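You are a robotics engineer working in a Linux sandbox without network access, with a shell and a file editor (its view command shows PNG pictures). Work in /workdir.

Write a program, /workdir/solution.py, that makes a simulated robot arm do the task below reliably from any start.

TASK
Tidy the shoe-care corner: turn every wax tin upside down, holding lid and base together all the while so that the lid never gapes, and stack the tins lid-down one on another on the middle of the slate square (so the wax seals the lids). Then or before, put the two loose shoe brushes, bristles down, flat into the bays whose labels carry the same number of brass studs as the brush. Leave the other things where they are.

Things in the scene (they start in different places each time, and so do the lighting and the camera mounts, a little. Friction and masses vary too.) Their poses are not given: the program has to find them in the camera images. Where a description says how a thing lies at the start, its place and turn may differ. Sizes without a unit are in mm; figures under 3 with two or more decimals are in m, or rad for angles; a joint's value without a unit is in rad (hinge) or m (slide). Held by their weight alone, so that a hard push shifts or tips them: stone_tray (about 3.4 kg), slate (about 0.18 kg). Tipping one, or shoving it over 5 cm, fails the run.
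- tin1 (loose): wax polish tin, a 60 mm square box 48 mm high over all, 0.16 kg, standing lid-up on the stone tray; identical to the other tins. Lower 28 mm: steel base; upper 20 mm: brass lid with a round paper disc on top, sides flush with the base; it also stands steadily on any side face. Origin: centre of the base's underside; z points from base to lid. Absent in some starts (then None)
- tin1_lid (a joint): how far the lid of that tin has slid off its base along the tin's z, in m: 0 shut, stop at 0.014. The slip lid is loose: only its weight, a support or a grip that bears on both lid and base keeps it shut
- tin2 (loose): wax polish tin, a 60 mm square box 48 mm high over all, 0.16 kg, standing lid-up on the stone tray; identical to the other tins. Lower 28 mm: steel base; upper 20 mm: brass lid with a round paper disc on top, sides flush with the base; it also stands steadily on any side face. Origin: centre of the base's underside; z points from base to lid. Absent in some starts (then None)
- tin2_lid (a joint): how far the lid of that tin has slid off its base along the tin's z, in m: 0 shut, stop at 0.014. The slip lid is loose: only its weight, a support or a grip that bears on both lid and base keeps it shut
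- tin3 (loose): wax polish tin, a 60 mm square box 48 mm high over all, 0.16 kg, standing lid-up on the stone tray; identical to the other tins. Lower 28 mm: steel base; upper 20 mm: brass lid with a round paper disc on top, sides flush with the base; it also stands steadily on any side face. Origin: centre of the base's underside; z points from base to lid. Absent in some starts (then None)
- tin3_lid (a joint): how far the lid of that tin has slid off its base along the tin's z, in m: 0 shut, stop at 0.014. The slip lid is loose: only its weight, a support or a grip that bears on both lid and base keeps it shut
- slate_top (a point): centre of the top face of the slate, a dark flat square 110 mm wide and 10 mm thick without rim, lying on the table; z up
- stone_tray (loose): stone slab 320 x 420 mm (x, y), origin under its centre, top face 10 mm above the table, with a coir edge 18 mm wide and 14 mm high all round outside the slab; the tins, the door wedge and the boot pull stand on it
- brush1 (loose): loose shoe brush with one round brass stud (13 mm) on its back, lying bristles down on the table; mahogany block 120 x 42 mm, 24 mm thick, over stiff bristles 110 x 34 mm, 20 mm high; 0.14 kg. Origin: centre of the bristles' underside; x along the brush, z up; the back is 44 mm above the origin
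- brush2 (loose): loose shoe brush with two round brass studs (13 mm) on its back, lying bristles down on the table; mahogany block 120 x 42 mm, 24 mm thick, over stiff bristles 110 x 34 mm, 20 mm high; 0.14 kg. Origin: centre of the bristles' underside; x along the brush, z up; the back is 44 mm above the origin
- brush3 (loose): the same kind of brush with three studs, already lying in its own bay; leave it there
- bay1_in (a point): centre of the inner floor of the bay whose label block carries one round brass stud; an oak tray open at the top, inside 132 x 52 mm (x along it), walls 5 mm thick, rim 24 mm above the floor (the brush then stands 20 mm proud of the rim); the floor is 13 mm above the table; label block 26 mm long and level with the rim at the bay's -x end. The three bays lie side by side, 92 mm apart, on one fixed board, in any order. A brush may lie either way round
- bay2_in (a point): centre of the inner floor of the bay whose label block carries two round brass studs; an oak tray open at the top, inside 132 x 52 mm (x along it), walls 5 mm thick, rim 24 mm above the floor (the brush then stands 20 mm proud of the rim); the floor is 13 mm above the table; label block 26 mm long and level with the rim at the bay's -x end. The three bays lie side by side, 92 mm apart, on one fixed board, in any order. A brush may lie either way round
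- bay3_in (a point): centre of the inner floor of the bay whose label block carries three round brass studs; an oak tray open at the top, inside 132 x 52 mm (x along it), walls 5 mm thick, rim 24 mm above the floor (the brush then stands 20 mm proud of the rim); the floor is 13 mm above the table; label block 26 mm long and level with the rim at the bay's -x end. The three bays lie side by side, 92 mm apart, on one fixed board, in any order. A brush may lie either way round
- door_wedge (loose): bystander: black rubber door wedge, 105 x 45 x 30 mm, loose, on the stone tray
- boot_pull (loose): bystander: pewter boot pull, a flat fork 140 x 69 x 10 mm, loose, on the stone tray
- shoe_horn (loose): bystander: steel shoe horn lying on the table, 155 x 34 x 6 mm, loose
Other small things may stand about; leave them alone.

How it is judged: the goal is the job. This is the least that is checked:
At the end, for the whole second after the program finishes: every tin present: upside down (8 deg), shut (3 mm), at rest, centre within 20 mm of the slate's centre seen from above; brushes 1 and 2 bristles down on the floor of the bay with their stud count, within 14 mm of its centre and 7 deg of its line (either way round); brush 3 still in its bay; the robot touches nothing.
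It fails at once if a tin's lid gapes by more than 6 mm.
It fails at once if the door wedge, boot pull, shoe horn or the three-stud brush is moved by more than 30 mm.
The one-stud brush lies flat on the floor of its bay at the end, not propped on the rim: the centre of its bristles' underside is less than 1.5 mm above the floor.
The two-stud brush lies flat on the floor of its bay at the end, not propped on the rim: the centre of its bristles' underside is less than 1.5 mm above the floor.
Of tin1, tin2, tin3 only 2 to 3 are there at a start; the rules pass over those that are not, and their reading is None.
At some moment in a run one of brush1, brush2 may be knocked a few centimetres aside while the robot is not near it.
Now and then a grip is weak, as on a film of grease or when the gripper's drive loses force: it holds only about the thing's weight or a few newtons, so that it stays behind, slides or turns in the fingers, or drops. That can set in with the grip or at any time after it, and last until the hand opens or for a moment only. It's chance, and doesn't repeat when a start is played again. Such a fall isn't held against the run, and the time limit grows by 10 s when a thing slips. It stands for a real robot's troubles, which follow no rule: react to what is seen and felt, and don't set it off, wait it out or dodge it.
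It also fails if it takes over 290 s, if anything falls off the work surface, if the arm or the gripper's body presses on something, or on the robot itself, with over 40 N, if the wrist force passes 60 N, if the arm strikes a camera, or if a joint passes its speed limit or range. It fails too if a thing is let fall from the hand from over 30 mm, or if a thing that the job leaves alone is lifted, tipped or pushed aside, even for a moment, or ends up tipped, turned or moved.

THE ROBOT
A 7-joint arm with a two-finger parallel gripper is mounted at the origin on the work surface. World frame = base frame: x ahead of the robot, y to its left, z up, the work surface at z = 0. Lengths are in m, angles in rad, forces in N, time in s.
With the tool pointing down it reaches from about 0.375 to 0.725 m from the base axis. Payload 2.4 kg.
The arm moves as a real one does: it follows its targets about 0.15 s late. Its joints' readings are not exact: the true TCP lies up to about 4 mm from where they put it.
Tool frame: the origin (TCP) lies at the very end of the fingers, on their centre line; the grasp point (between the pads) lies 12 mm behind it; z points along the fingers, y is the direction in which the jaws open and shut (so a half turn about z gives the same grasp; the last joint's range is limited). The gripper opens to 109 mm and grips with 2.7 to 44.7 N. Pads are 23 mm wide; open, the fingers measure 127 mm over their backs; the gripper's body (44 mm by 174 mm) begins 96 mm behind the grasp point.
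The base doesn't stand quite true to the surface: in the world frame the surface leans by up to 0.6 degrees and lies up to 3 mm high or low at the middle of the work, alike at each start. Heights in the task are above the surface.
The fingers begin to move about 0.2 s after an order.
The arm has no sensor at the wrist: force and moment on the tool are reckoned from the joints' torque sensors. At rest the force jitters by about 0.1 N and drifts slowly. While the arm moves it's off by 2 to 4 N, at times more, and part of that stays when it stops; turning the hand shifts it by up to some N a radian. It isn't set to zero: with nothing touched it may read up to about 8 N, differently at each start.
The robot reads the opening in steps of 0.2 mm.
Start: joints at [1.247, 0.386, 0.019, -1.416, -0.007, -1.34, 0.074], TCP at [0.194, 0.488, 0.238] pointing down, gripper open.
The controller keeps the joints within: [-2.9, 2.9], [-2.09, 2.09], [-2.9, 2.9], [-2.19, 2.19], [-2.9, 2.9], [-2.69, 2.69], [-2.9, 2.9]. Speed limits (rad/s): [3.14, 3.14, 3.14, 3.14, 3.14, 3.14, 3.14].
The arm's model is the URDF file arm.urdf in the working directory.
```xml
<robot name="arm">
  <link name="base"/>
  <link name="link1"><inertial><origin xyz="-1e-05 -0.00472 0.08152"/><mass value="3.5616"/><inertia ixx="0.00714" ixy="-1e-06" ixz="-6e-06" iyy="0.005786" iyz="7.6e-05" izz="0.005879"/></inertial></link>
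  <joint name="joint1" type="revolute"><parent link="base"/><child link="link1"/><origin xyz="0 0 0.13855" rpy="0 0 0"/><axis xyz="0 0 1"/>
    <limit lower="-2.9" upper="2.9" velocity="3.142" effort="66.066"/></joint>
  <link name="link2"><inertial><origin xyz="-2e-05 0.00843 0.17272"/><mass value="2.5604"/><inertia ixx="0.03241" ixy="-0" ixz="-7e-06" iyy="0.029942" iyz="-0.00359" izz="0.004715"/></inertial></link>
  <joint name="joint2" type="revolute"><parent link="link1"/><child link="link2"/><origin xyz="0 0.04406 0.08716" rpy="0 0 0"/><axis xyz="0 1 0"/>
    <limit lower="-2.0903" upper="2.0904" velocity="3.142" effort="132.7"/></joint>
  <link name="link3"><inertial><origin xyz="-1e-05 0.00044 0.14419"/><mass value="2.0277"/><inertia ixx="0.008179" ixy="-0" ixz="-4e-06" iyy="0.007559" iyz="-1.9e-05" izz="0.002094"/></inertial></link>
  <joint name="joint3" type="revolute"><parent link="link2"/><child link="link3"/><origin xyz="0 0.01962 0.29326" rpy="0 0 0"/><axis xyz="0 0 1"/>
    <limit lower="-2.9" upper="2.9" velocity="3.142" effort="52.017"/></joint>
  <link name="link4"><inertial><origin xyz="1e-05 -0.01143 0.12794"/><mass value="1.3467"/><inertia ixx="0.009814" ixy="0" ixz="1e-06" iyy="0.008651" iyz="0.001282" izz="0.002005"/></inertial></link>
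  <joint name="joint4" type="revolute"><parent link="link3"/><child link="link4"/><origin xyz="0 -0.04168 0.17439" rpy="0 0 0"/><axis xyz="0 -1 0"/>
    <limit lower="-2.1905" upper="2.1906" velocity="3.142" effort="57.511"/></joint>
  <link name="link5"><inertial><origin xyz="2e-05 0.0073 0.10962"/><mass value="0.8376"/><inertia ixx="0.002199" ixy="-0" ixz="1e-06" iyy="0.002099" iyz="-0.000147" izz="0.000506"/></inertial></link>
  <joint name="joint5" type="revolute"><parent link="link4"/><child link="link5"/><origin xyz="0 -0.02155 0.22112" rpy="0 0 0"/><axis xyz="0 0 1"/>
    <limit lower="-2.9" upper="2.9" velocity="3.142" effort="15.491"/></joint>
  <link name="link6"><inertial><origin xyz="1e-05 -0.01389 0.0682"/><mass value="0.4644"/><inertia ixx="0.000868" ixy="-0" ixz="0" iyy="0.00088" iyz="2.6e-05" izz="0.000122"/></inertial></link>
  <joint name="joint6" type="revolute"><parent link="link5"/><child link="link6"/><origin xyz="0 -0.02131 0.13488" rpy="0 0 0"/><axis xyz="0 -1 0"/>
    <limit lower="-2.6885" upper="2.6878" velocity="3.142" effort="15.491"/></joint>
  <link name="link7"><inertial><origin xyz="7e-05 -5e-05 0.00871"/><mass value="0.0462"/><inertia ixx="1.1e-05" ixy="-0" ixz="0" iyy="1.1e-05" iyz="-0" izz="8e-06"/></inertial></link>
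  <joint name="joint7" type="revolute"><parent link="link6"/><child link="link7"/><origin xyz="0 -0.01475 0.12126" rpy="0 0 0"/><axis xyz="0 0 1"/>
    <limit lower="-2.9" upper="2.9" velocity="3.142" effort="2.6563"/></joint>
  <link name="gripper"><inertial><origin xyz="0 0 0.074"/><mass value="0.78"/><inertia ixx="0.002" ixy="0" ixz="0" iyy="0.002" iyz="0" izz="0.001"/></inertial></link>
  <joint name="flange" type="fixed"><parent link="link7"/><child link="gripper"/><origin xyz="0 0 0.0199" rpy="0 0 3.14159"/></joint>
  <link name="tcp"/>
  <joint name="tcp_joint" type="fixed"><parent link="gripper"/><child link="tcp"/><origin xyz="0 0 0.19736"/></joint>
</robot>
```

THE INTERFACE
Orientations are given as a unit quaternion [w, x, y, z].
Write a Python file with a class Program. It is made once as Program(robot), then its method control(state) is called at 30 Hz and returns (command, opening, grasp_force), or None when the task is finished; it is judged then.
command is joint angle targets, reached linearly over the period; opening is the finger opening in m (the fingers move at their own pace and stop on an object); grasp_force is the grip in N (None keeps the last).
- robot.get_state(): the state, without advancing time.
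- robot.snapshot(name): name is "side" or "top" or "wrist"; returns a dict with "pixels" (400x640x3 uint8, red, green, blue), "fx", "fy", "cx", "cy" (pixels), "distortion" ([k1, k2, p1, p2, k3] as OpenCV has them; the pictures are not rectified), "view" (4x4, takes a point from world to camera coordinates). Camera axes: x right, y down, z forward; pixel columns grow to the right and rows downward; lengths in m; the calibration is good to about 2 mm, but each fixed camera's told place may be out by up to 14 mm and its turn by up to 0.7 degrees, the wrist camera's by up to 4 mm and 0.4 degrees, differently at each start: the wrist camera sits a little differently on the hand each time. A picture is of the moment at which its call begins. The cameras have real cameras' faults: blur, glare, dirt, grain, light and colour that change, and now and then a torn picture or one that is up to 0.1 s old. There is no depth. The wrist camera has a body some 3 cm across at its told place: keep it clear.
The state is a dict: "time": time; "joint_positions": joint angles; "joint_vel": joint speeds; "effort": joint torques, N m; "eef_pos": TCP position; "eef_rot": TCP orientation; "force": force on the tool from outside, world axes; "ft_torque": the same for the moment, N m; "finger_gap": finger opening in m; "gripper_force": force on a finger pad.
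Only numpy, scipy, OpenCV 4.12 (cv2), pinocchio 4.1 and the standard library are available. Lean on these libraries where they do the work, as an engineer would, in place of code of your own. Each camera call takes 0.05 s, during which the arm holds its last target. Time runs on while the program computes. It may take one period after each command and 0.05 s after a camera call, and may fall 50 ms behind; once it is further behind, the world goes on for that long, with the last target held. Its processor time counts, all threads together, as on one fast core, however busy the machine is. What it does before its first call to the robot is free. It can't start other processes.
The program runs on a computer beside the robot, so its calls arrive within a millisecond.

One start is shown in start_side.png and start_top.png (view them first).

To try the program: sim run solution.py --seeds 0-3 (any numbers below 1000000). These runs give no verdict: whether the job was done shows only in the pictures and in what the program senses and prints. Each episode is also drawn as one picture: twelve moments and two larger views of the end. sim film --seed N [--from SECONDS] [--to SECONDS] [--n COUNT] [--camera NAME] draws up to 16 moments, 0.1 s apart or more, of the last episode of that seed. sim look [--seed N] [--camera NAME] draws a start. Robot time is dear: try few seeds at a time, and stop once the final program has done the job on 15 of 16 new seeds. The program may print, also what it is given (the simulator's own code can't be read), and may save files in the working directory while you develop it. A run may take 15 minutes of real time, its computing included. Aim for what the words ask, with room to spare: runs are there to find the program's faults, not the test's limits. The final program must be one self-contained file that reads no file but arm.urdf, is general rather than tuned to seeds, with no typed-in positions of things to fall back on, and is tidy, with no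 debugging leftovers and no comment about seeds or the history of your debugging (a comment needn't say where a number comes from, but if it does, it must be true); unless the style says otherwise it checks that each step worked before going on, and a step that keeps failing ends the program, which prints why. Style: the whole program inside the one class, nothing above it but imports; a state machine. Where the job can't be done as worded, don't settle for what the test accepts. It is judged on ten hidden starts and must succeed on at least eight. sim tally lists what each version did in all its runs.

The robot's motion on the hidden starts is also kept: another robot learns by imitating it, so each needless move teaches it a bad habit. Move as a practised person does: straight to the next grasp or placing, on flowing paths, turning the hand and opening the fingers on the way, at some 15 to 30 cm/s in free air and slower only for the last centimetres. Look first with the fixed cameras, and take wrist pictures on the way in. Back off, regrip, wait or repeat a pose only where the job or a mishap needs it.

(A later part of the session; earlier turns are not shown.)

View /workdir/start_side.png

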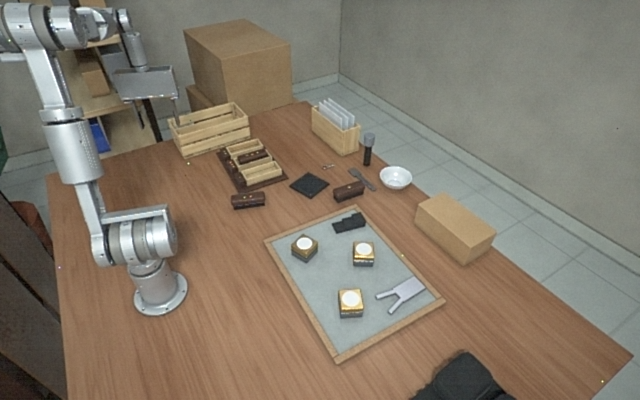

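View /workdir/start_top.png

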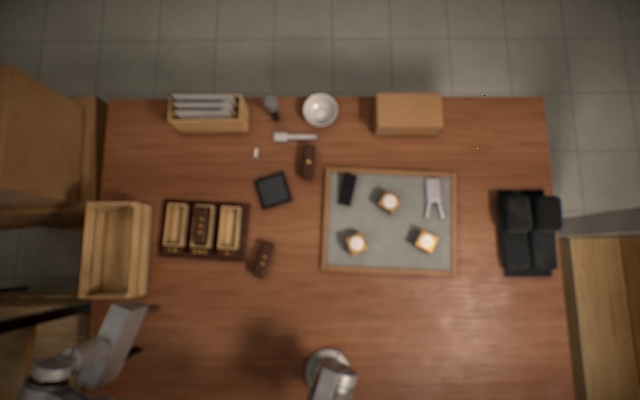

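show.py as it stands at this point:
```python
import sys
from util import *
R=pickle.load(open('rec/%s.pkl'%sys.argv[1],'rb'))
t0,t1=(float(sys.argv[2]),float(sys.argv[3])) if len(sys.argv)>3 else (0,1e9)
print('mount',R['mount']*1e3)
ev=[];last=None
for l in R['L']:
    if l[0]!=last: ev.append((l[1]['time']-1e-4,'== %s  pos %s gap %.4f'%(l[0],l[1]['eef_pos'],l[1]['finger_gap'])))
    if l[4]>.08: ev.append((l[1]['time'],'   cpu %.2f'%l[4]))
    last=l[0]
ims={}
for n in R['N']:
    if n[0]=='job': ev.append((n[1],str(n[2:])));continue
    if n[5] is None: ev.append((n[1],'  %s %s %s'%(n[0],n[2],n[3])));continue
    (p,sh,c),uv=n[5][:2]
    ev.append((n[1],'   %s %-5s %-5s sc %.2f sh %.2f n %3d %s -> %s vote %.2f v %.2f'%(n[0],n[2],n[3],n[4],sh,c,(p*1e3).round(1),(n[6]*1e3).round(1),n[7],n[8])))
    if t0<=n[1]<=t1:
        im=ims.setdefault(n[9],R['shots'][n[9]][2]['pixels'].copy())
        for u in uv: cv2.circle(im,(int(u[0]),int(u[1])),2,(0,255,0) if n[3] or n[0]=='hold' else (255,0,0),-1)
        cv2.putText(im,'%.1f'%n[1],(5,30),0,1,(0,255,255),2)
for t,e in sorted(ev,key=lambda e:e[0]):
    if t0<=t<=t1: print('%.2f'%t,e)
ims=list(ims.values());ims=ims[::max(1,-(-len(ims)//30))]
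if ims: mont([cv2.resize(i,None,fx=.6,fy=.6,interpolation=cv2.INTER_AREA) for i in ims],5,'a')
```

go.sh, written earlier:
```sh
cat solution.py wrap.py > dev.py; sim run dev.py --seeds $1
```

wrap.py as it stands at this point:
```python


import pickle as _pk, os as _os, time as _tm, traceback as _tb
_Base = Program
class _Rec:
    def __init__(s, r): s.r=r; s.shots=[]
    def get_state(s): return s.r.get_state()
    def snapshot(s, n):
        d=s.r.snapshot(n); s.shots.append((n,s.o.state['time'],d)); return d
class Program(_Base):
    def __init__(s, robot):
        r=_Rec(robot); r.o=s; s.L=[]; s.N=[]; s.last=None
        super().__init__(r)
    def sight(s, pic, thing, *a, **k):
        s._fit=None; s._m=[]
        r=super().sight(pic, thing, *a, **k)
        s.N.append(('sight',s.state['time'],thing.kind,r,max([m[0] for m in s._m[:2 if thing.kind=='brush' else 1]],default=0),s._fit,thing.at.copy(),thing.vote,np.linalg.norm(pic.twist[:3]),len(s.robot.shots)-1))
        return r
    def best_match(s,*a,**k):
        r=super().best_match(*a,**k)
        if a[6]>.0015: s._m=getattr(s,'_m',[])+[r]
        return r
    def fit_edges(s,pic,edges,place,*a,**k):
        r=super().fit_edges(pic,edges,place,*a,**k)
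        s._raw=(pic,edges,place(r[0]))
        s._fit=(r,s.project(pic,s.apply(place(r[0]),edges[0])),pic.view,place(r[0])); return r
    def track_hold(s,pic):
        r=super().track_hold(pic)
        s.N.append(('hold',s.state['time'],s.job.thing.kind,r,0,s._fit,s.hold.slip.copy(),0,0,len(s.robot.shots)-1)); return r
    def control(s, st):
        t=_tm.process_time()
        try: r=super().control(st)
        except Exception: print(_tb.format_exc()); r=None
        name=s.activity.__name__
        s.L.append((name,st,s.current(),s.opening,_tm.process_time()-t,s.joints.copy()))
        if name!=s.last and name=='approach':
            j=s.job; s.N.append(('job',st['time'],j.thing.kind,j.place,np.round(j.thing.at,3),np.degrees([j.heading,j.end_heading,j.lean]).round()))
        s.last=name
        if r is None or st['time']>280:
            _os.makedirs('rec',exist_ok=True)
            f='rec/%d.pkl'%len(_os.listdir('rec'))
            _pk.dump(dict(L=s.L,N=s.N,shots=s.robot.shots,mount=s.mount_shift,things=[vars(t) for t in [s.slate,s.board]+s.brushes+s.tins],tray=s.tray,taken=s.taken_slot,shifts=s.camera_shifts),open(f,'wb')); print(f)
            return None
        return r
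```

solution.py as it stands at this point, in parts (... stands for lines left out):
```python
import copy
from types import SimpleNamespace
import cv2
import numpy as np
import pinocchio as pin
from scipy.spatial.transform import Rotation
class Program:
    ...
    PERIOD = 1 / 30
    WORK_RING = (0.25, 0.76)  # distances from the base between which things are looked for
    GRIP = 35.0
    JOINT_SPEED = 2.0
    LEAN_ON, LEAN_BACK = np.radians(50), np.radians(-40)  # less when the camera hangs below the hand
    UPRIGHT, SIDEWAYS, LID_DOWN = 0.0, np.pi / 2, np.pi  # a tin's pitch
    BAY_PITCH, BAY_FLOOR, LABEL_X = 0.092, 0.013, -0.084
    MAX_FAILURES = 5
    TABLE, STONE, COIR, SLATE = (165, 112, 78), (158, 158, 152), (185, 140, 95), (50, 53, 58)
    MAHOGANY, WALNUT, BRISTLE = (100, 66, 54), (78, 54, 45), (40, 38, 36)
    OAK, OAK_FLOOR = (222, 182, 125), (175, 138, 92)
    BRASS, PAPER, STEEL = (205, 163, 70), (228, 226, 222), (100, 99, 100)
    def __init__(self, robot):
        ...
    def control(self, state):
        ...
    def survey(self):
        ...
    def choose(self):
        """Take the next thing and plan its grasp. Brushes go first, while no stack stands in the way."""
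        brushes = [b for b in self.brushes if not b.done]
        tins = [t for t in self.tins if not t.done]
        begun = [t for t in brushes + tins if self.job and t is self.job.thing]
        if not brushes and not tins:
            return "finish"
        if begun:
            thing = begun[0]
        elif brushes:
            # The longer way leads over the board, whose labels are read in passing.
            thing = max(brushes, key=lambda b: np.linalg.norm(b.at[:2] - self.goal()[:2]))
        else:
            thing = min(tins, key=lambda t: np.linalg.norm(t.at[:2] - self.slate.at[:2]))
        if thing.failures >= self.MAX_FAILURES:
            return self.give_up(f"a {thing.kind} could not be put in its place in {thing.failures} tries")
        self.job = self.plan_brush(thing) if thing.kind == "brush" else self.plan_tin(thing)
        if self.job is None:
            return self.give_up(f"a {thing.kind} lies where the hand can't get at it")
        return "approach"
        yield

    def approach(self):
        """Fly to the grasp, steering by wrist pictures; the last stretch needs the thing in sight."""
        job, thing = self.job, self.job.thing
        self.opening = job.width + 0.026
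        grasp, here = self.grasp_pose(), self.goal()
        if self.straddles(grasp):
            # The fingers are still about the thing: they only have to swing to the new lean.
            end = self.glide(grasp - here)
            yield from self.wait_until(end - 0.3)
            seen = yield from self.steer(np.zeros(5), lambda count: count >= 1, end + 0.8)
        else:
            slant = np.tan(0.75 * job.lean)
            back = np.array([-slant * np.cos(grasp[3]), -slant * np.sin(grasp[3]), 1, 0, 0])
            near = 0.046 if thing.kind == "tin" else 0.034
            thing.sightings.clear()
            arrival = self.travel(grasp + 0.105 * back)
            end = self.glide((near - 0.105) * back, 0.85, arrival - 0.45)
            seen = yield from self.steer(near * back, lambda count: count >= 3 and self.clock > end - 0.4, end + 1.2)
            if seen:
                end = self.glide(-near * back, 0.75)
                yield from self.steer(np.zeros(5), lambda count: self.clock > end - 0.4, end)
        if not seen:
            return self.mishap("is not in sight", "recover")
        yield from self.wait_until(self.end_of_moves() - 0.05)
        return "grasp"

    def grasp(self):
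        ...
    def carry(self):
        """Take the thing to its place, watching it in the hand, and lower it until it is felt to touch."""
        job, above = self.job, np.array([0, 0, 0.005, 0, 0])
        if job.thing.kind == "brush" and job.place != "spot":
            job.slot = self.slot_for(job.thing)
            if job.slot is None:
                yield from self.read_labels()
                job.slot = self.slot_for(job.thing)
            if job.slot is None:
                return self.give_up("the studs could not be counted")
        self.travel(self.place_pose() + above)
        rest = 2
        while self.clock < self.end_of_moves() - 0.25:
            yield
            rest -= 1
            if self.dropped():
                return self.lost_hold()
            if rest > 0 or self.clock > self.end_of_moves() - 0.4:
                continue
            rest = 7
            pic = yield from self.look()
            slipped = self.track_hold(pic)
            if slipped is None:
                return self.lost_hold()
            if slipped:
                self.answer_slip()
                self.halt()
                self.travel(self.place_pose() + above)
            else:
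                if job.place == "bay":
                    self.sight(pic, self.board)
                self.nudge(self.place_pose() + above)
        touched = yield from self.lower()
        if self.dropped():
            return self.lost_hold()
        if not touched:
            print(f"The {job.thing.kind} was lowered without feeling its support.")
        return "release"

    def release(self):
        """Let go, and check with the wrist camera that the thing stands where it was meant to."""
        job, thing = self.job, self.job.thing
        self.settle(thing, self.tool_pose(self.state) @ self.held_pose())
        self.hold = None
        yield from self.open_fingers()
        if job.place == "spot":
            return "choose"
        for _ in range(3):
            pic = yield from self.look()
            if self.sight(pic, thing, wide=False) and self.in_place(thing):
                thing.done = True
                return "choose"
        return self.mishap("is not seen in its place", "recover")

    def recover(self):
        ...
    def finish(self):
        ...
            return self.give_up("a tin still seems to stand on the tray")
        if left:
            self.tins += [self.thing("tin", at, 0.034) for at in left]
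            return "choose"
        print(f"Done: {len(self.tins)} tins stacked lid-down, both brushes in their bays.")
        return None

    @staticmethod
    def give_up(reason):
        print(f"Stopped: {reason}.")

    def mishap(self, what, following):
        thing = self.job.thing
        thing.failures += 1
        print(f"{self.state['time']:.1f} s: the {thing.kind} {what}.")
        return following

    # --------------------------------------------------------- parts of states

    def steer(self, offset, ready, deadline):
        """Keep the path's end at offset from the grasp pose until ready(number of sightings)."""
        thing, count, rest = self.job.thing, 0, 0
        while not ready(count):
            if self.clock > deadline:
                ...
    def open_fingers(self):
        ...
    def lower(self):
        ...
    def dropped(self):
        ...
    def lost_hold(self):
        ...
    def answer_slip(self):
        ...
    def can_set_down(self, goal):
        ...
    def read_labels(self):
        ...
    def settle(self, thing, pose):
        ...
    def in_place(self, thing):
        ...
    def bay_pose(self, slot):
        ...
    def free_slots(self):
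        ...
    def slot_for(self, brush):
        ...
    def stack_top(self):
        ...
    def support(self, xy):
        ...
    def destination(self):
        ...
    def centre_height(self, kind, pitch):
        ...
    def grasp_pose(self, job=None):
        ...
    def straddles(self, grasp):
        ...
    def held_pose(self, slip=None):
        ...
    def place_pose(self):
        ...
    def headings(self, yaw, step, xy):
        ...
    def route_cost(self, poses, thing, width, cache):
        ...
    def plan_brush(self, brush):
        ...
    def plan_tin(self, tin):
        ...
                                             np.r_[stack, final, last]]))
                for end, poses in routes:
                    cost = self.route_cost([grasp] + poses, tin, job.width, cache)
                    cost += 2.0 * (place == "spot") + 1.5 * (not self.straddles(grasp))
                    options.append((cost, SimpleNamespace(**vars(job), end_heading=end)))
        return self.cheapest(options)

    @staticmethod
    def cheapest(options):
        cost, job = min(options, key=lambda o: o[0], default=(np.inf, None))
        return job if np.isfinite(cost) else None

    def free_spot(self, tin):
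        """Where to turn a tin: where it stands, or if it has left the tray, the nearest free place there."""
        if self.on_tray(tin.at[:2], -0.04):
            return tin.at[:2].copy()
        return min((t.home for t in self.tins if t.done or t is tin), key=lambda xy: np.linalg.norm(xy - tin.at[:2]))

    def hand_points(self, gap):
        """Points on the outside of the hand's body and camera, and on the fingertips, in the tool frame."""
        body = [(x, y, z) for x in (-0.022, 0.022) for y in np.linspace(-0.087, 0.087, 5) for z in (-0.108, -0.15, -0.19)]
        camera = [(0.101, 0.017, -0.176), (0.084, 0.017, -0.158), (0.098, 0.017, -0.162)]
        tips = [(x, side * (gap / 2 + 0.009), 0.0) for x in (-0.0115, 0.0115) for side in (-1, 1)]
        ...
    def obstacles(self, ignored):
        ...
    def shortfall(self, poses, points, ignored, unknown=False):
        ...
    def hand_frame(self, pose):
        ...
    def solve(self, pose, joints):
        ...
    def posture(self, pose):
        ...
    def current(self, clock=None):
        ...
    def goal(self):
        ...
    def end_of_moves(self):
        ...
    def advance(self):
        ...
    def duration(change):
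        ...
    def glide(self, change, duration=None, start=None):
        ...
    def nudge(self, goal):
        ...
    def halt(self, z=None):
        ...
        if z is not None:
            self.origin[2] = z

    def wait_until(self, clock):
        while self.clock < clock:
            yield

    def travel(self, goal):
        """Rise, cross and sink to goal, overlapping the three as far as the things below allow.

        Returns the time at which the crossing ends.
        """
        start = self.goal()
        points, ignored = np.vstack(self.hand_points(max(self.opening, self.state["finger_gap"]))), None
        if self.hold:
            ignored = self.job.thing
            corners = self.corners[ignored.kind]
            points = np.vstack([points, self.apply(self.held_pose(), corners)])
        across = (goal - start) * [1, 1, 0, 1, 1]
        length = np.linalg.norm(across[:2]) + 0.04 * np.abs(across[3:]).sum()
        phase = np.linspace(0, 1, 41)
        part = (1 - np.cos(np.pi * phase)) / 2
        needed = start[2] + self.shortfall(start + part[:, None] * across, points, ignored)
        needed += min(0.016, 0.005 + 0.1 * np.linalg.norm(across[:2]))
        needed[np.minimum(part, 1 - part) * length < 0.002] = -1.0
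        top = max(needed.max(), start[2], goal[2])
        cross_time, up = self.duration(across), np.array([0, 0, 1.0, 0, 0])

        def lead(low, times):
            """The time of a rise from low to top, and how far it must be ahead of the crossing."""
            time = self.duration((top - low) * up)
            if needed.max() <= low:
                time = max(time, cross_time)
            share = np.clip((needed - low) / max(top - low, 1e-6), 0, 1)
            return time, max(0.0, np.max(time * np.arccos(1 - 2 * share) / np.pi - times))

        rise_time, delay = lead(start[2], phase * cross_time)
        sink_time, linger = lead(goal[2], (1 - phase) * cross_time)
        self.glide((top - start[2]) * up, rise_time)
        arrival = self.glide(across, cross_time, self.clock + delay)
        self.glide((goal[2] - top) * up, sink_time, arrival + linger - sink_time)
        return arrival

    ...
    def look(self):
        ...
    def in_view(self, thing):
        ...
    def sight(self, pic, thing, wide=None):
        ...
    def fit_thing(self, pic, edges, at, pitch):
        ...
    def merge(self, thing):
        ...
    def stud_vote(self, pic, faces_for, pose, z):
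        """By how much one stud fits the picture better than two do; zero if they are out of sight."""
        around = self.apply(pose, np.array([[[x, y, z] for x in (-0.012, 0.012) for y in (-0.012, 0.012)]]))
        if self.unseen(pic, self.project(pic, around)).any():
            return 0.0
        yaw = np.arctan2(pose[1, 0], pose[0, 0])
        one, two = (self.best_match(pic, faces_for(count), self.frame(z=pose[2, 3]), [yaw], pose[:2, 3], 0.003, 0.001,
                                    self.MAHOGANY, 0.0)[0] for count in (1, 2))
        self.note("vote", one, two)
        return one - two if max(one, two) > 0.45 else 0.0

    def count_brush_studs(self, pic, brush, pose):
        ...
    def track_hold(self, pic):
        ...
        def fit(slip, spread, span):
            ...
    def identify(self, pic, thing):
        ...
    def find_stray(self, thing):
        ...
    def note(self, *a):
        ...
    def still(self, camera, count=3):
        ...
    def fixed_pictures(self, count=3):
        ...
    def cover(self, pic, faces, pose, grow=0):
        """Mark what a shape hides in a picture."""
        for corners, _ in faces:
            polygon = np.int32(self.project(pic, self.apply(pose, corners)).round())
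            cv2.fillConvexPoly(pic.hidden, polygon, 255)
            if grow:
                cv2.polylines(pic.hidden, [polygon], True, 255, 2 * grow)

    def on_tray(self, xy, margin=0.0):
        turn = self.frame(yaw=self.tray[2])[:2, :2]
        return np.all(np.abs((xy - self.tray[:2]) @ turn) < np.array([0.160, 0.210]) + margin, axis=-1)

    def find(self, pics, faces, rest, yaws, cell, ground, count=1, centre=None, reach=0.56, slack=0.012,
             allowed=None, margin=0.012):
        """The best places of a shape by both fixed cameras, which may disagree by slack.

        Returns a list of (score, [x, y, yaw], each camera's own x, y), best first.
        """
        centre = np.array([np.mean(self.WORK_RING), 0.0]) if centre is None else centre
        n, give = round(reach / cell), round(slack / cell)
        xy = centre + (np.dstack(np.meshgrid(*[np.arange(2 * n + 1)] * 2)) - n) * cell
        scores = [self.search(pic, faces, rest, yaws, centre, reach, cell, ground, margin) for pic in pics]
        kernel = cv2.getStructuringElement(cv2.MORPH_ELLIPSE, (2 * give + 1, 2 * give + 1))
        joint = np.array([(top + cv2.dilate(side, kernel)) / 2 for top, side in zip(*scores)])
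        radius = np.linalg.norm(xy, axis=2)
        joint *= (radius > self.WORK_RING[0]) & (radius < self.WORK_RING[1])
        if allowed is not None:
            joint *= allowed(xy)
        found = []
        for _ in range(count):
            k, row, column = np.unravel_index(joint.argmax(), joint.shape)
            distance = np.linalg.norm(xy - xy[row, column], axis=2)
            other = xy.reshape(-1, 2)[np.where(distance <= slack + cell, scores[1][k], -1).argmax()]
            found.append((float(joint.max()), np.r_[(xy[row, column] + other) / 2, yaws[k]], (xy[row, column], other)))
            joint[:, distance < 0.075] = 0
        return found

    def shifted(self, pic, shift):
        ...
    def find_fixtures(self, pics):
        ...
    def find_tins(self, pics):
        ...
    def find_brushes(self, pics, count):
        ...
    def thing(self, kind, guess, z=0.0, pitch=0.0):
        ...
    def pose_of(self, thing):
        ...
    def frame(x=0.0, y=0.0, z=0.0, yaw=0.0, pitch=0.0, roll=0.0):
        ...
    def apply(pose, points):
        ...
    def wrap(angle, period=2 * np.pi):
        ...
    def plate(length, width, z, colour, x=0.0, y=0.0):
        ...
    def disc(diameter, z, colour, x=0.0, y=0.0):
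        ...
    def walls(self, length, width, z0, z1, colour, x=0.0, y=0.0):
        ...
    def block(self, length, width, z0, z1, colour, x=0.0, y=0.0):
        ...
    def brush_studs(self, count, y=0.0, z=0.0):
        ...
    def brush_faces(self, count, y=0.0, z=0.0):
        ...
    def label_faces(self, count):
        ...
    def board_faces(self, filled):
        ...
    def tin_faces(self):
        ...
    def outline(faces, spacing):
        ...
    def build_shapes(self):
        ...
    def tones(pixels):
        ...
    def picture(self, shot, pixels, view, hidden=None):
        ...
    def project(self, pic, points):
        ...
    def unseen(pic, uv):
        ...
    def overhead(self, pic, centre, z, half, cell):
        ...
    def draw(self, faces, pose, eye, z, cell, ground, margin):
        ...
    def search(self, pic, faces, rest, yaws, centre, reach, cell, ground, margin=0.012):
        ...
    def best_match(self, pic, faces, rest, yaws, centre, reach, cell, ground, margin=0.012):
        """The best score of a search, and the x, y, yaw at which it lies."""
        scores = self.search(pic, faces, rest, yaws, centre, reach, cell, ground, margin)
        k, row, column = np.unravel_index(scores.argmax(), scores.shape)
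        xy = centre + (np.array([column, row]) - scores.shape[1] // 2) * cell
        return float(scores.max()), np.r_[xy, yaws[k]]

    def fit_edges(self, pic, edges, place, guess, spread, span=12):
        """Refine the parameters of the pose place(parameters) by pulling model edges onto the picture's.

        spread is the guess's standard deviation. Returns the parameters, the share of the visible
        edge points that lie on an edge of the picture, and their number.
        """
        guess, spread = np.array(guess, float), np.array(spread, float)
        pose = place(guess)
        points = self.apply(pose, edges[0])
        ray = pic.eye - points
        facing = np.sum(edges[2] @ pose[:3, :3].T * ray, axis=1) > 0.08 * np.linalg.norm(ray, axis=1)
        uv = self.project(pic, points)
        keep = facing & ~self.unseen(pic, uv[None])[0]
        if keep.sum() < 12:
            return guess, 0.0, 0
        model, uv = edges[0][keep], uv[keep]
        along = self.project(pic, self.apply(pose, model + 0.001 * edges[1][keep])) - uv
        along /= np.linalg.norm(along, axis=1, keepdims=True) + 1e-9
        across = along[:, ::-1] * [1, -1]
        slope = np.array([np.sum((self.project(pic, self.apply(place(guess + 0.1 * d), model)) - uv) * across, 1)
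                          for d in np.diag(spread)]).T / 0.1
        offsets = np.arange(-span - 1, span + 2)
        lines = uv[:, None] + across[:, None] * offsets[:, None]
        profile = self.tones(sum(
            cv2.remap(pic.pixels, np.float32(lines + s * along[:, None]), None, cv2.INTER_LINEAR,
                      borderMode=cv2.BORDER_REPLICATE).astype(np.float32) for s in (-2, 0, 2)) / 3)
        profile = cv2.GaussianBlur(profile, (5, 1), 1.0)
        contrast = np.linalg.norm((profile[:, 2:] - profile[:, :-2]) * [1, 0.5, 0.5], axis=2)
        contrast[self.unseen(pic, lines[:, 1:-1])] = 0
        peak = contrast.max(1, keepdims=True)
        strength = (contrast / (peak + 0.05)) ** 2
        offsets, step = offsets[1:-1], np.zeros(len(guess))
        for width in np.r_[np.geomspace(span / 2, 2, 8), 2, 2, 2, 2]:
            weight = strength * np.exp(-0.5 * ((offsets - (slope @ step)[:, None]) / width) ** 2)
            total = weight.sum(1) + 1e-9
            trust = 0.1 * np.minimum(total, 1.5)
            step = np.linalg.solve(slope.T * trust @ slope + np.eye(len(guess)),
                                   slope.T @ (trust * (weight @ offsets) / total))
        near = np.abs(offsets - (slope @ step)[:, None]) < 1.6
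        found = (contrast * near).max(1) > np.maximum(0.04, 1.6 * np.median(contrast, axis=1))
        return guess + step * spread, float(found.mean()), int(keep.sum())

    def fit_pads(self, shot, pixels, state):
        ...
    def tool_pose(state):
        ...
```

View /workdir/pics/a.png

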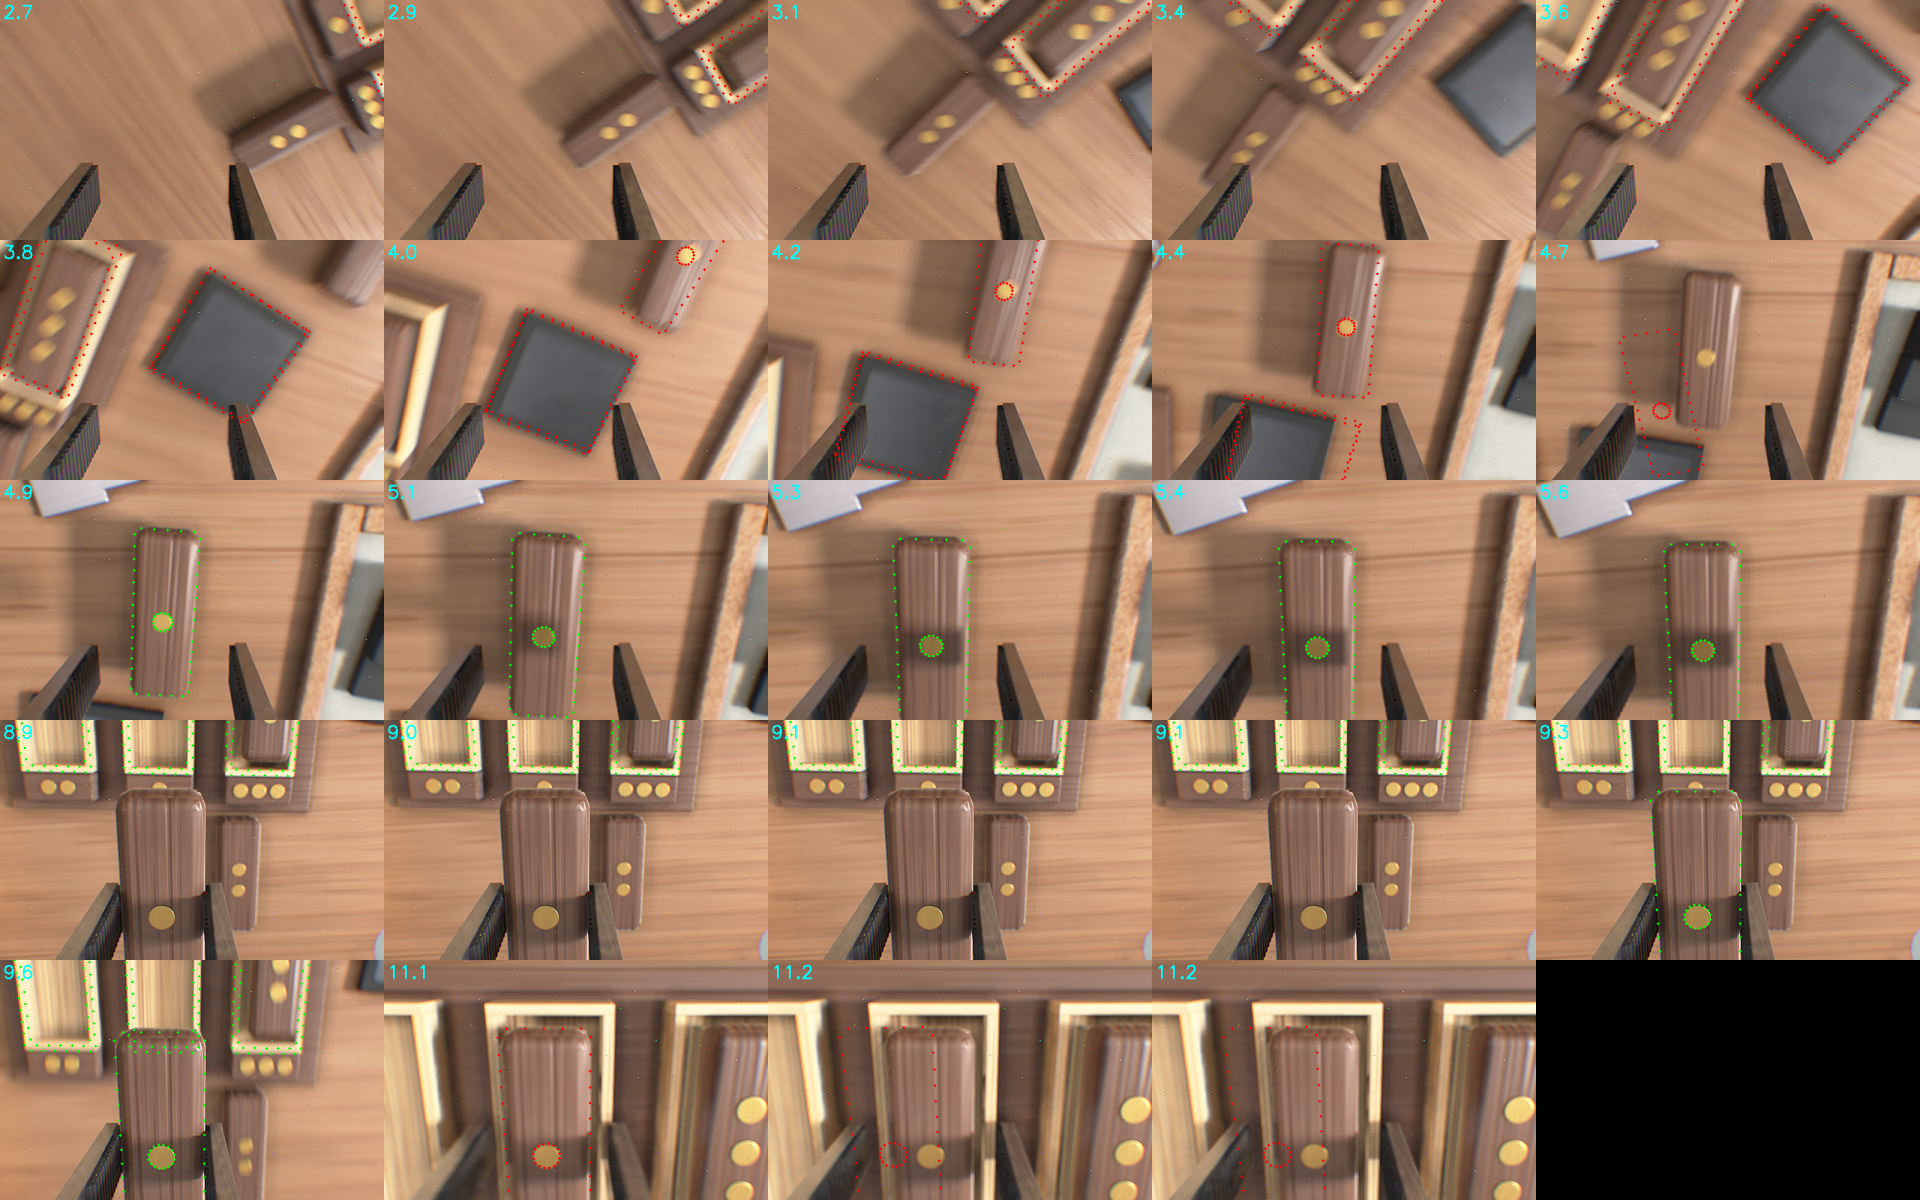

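```bash
cd /workdir; cat > ed.py <<'E'
class Ed:
    def __init__(s,f='solution.py'): s.f=f; s.s=open(f).read()
    def r(s,a,b,n=1):
        assert s.s.count(a)>=1,('missing',a)
        assert n==0 or s.s.count(a)==n,('count',s.s.count(a),a)
        s.s=s.s.replace(a,b); return s
    def fn(s,name,new):
        import re
        m=re.search(r'(    @staticmethod\n)?    def %s\(.*?(?=\n    (?:def |@|# ---)|\Z)'%name,s.s,re.S); assert m,name
        s.s=s.s[:m.start()]+new.lstrip('\n')+s.s[m.end()+(0 if new else 1):]; return s
    def w(s): open(s.f,'w').write(s.s)
E
python3 - <<'E'
from ed import Ed
e=Ed()
e.r("guess, spread, span=12):","guess, spread, span=12, stride=1.0):")
e.r('''        spread is the guess's standard deviation. Returns the parameters, the share of the visible
        edge points that lie on an edge of the picture, and their number.''','''        spread is the guess's standard deviation; edges are sought up to span steps of stride pixels away.
        Returns the parameters, the share of the visible model points that lie on an edge, and their number.''')
e.r("for d in np.diag(spread)]).T / 0.1","for d in np.diag(spread)]).T / (0.1 * stride)")
e.r("across[:, None] * offsets[:, None]","across[:, None] * offsets[:, None] * stride")
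e.r("span = 0","",0) if 0 else None
e.fn('sight','''
    def sight(self, pic, thing):
        """Measure a thing in a wrist picture and merge that with the earlier sightings."""
        kind, centre = thing.kind, thing.at[:2]
        if self.hold:
            pic = self.shifted(pic, np.zeros(2))
            self.cover(pic, self.brush_faces(1), pic.tool @ self.held_pose(), 5)
        if kind == "brush":
            score, guess, studs = self.spot_brush(pic, thing.at, 0.02 if self.on_board(centre) else 0.08)
            edges = self.edges[kind, studs]
        else:
            filled = [self.taken_slot] + [self.slot_for(b) for b in self.brushes if b.done]
            faces, edges = self.board_faces(filled) if kind == "board" else self.faces[kind], self.edges[kind]
            turns = (-6, 0, 6) if kind == "tin" and not thing.sightings else (0,)
            score, guess = self.best_match(
                pic, faces, self.frame(z=thing.at[2], pitch=thing.pitch), thing.at[3] + np.radians(turns), centre,
                0.021 if thing.sightings else 0.036, 0.003, self.STONE if self.on_tray(centre) else self.TABLE)
        drift = np.linalg.norm(pic.twist[:3] + np.cross(pic.twist[3:], thing.at[:3] - pic.tool[:3, 3]))
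        distance = np.linalg.norm(pic.eye - thing.at[:3])
        at, share, count = self.fit_thing(pic, edges, np.r_[guess[:2], thing.at[2], guess[2]], thing.pitch,
                                          1 + 2.5 * drift / distance)
        if score < 0.25 or share < 0.55 or count < (60 if kind == "board" else 24):
            return False
        thing.sightings.append((at, (0.5 + 4 * distance + 25 * drift) ** -2))
        self.merge(thing)
        if kind == "brush":
            self.count_brush_studs(pic, thing, self.frame(*at))
        elif kind == "board":
            first, second = (self.stud_vote(pic, self.label_faces, self.frame(*at) @ self.frame(
                self.LABEL_X, slot * self.BAY_PITCH), 0.038) for slot in self.free_slots())
            thing.vote += first - second
        return True

    def spot_brush(self, pic, at, reach):
        """Find a brush within reach of at by its studs. Returns a score, x, y, yaw and the stud count."""
        cell, rest = 0.002, self.frame(z=at[2])
        stud = self.plate(0.022, 0.022, 0.044, self.MAHOGANY) + self.brush_studs(1)
        scores = self.search(pic, stud, rest, [0.0], at[:2], reach, cell, self.MAHOGANY, 0.0)[0].ravel()
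        xy = self.grid(at[:2], reach, cell).reshape(-1, 2)
        if not self.on_board(at[:2]):
            scores = scores * ~self.on_board(xy)
        first = scores.argmax()
        apart = np.abs(np.linalg.norm(xy - xy[first], axis=1) - 0.022) < 0.004
        second = (scores * apart).argmax()
        studs = 2 if apart[second] and scores[second] > 0.65 * scores[first] else 1
        if studs == 2:
            dx, dy = xy[second] - xy[first]
            centre, yaws = (xy[first] + xy[second]) / 2, np.arctan2(dy, dx) + np.radians([-8, -4, 0, 4, 8])
        else:
            centre, yaws = xy[first], at[3] + np.radians(range(-90, 90, 6))
        yaw = max(yaws, key=lambda a: self.side_contrast(pic, self.frame(*centre, at[2], a)))
        return float(scores[first]) - 0.25, np.r_[centre, at[3] + self.wrap(yaw - at[3], np.pi)], studs

    def side_contrast(self, pic, pose):
        """How steadily the tones change across the two long sides of a brush at pose."""
        x, y = np.meshgrid(np.linspace(-0.055, 0.055, 23), [-0.0245, -0.0175, 0.0175, 0.0245])
        uv = self.project(pic, self.apply(pose, np.dstack([x, y, 0 * x + 0.037]))).astype(np.float32)
        tones = self.tones(cv2.remap(pic.pixels, uv, None, cv2.INTER_LINEAR))
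        shown = ~self.unseen(pic, uv)
        steps = (tones[[0, 3]] - tones[[1, 2]]) * (shown[[0, 3]] & shown[[1, 2]])[..., None]
        return np.sqrt(np.linalg.norm(np.clip(steps, -0.3, 0.3).mean(1), axis=1)).sum()
''')
e.fn('fit_thing','''
    def fit_thing(self, pic, edges, at, pitch, stride=1.0):
        """Fit x, y, z and yaw, first coarsely and then finely. A blurred picture needs a longer stride."""
        for factor in (1.5, 1.0):
            at, share, count = self.fit_edges(pic, edges, lambda p: self.frame(*p, pitch), at,
                                              [0.004, 0.004, 0.001, 0.08], 8, factor * stride)
        return at, share, count
''')
e.r("    def on_tray(self",'''    @staticmethod
    def grid(centre, reach, cell):
        """The x, y of the cells that search() scores."""
        n = round(reach / cell)
        return centre + (np.dstack(np.meshgrid(*[np.arange(2 * n + 1)] * 2)) - n) * cell

    def on_board(self, xy):
        turn = self.frame(yaw=self.board.at[3])[:2, :2]
        return np.all(np.abs((xy - self.board.at[:2]) @ turn + [0.013, 0]) < [0.094, 0.138], axis=-1)

    def on_tray(self''')
e.r('''        n, give = round(reach / cell), round(slack / cell)
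        xy = centre + (np.dstack(np.meshgrid(*[np.arange(2 * n + 1)] * 2)) - n) * cell
''','''        xy, give = self.grid(centre, reach, cell), round(slack / cell)
''')
e.r("self.sight(pic, thing, wide=False) and","self.sight(pic, thing) and")
e.r('''            pic = yield from self.look()
            if self.sight(pic, thing) and''','''            pic = yield from self.look()
            if job.place == "bay":
                self.sight(pic, self.board)
            if self.sight(pic, thing) and''')
e.r('''            arrival = self.travel(grasp + 0.105 * back)
''','''            setoff = self.clock
            if not self.board.sightings:  # The first flight curves over the board, to read its labels.
                over = self.apply(self.pose_of(self.board), np.array([-0.04, 0.0, 0.23]))
                setoff += 0.55 * (self.glide(np.r_[over, grasp[3], 0.0] - here) - setoff)
            arrival = self.travel(grasp + 0.105 * back, setoff)
''')
e.r("def travel(self, goal):","def travel(self, goal, setoff=0.0):")
e.r('''        start = self.goal()
        points''','''        start, setoff = self.goal(), max(setoff, self.clock)
        points''')
e.r("* up, rise_time)","* up, rise_time, setoff)").r("self.clock + delay)","setoff + delay)")
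e.r("            # The longer way leads over the board, whose labels are read in passing.\n","            # The way to the further brush leads past the board, which has to be looked at.\n")
e.r('''        self.note("vote", one, two)\n''','')
e.r("count >= 3 and self.clock > end - 0.4","count >= 2 and self.clock > end - 0.45")
e.w()
e=Ed('wrap.py').r("max([m[0] for m in s._m[:2 if thing.kind=='brush' else 1]],default=0)","max([m[0] for m in s._m[:1]],default=0)").r("    def fit_edges","""    def spot_brush(s,*a,**k):
        r=super().spot_brush(*a,**k); s._m=[r]; return r
    def fit_edges""").w()
E
sh go.sh 3; python3 show.py 2
```

```text
seed 3: stopped at 48.28 s: the program stopped with an error, or used up its computing time (48.28 s, 1.07 s of it while the program computed)
  peaks (forces smoothed over 0.04 s; joint_speed as a share of its limit): {'wrist_N': 9.84, 'joint_speed': 0.68}
  printed:
    Traceback (most recent call last):
      File "/workdir/dev.py", line 1218, in control
        _pk.dump(dict(L=s.L,N=s.N,shots=s.robot.shots,mount=s.mount_shift,things=[vars(t) for t in [s.slate,s.board]+s.brushes+s.tins],tray=s.tray,taken=s.taken_slot,shifts=s.camera_shifts),open(f,'wb')); print(f)
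        ~~~~~~~~^^^^^^^^^^^^^^^^^^^^^^^^^^^^^^^^^^^^^^^^^^^^^^^^^^^^^^^^^^^^^^^^^^^^^^^^^^^^^^^^^^^^^^^^^^^^^^^^^^^^^^^^^^^^^^^^^^^^^^^^^^^^^^^^^^^^^^^^^^^^^^^^^^^^^^^^^^^^^^^^^^^^^^^^^^^^^^^^^^^^^^^^^^^
    OSError: [Errno 27] File too large
    Done: 3 tins stacked lid-down, both brushes in their bays.
seed 3 drawn, picture: /workdir/pics/film_16_3.png
1 run
Traceback (most recent call last):
  File "/workdir/show.py", line 3, in <module>
    R=pickle.load(open('rec/%s.pkl'%sys.argv[1],'rb'))
_pickle.UnpicklingError: pickle data was truncated
```

View /workdir/pics/film_16_3.png

```bash
cd /workdir; ls -la rec; df -h . | tail -1; wc -l solution.py
```

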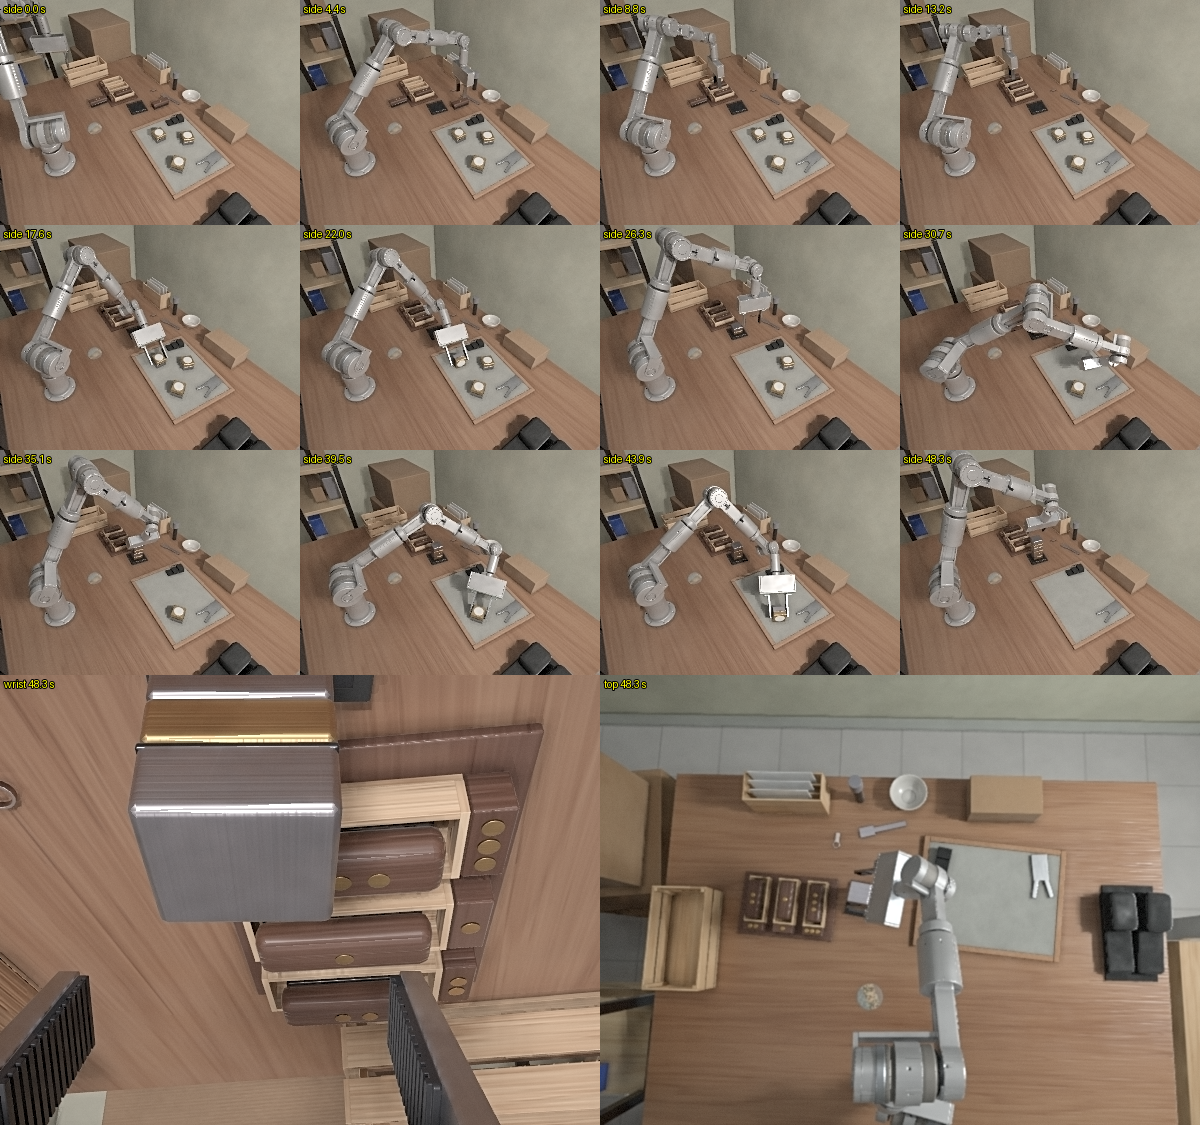

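```text
total 98848
drwxr-xr-x 2 agent agent     4096 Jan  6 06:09 .
drwxr-xr-x 6 agent agent     4096 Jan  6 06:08 ..
-rw-r--r-- 1 agent agent  6917802 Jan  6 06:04 0.pkl
-rw-r--r-- 1 agent agent 27184993 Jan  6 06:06 1.pkl
-rw-r--r-- 1 agent agent 67108864 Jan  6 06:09 2.pkl
/dev/vda        252G  2.2G   80G   3% /
1174 solution.py
```

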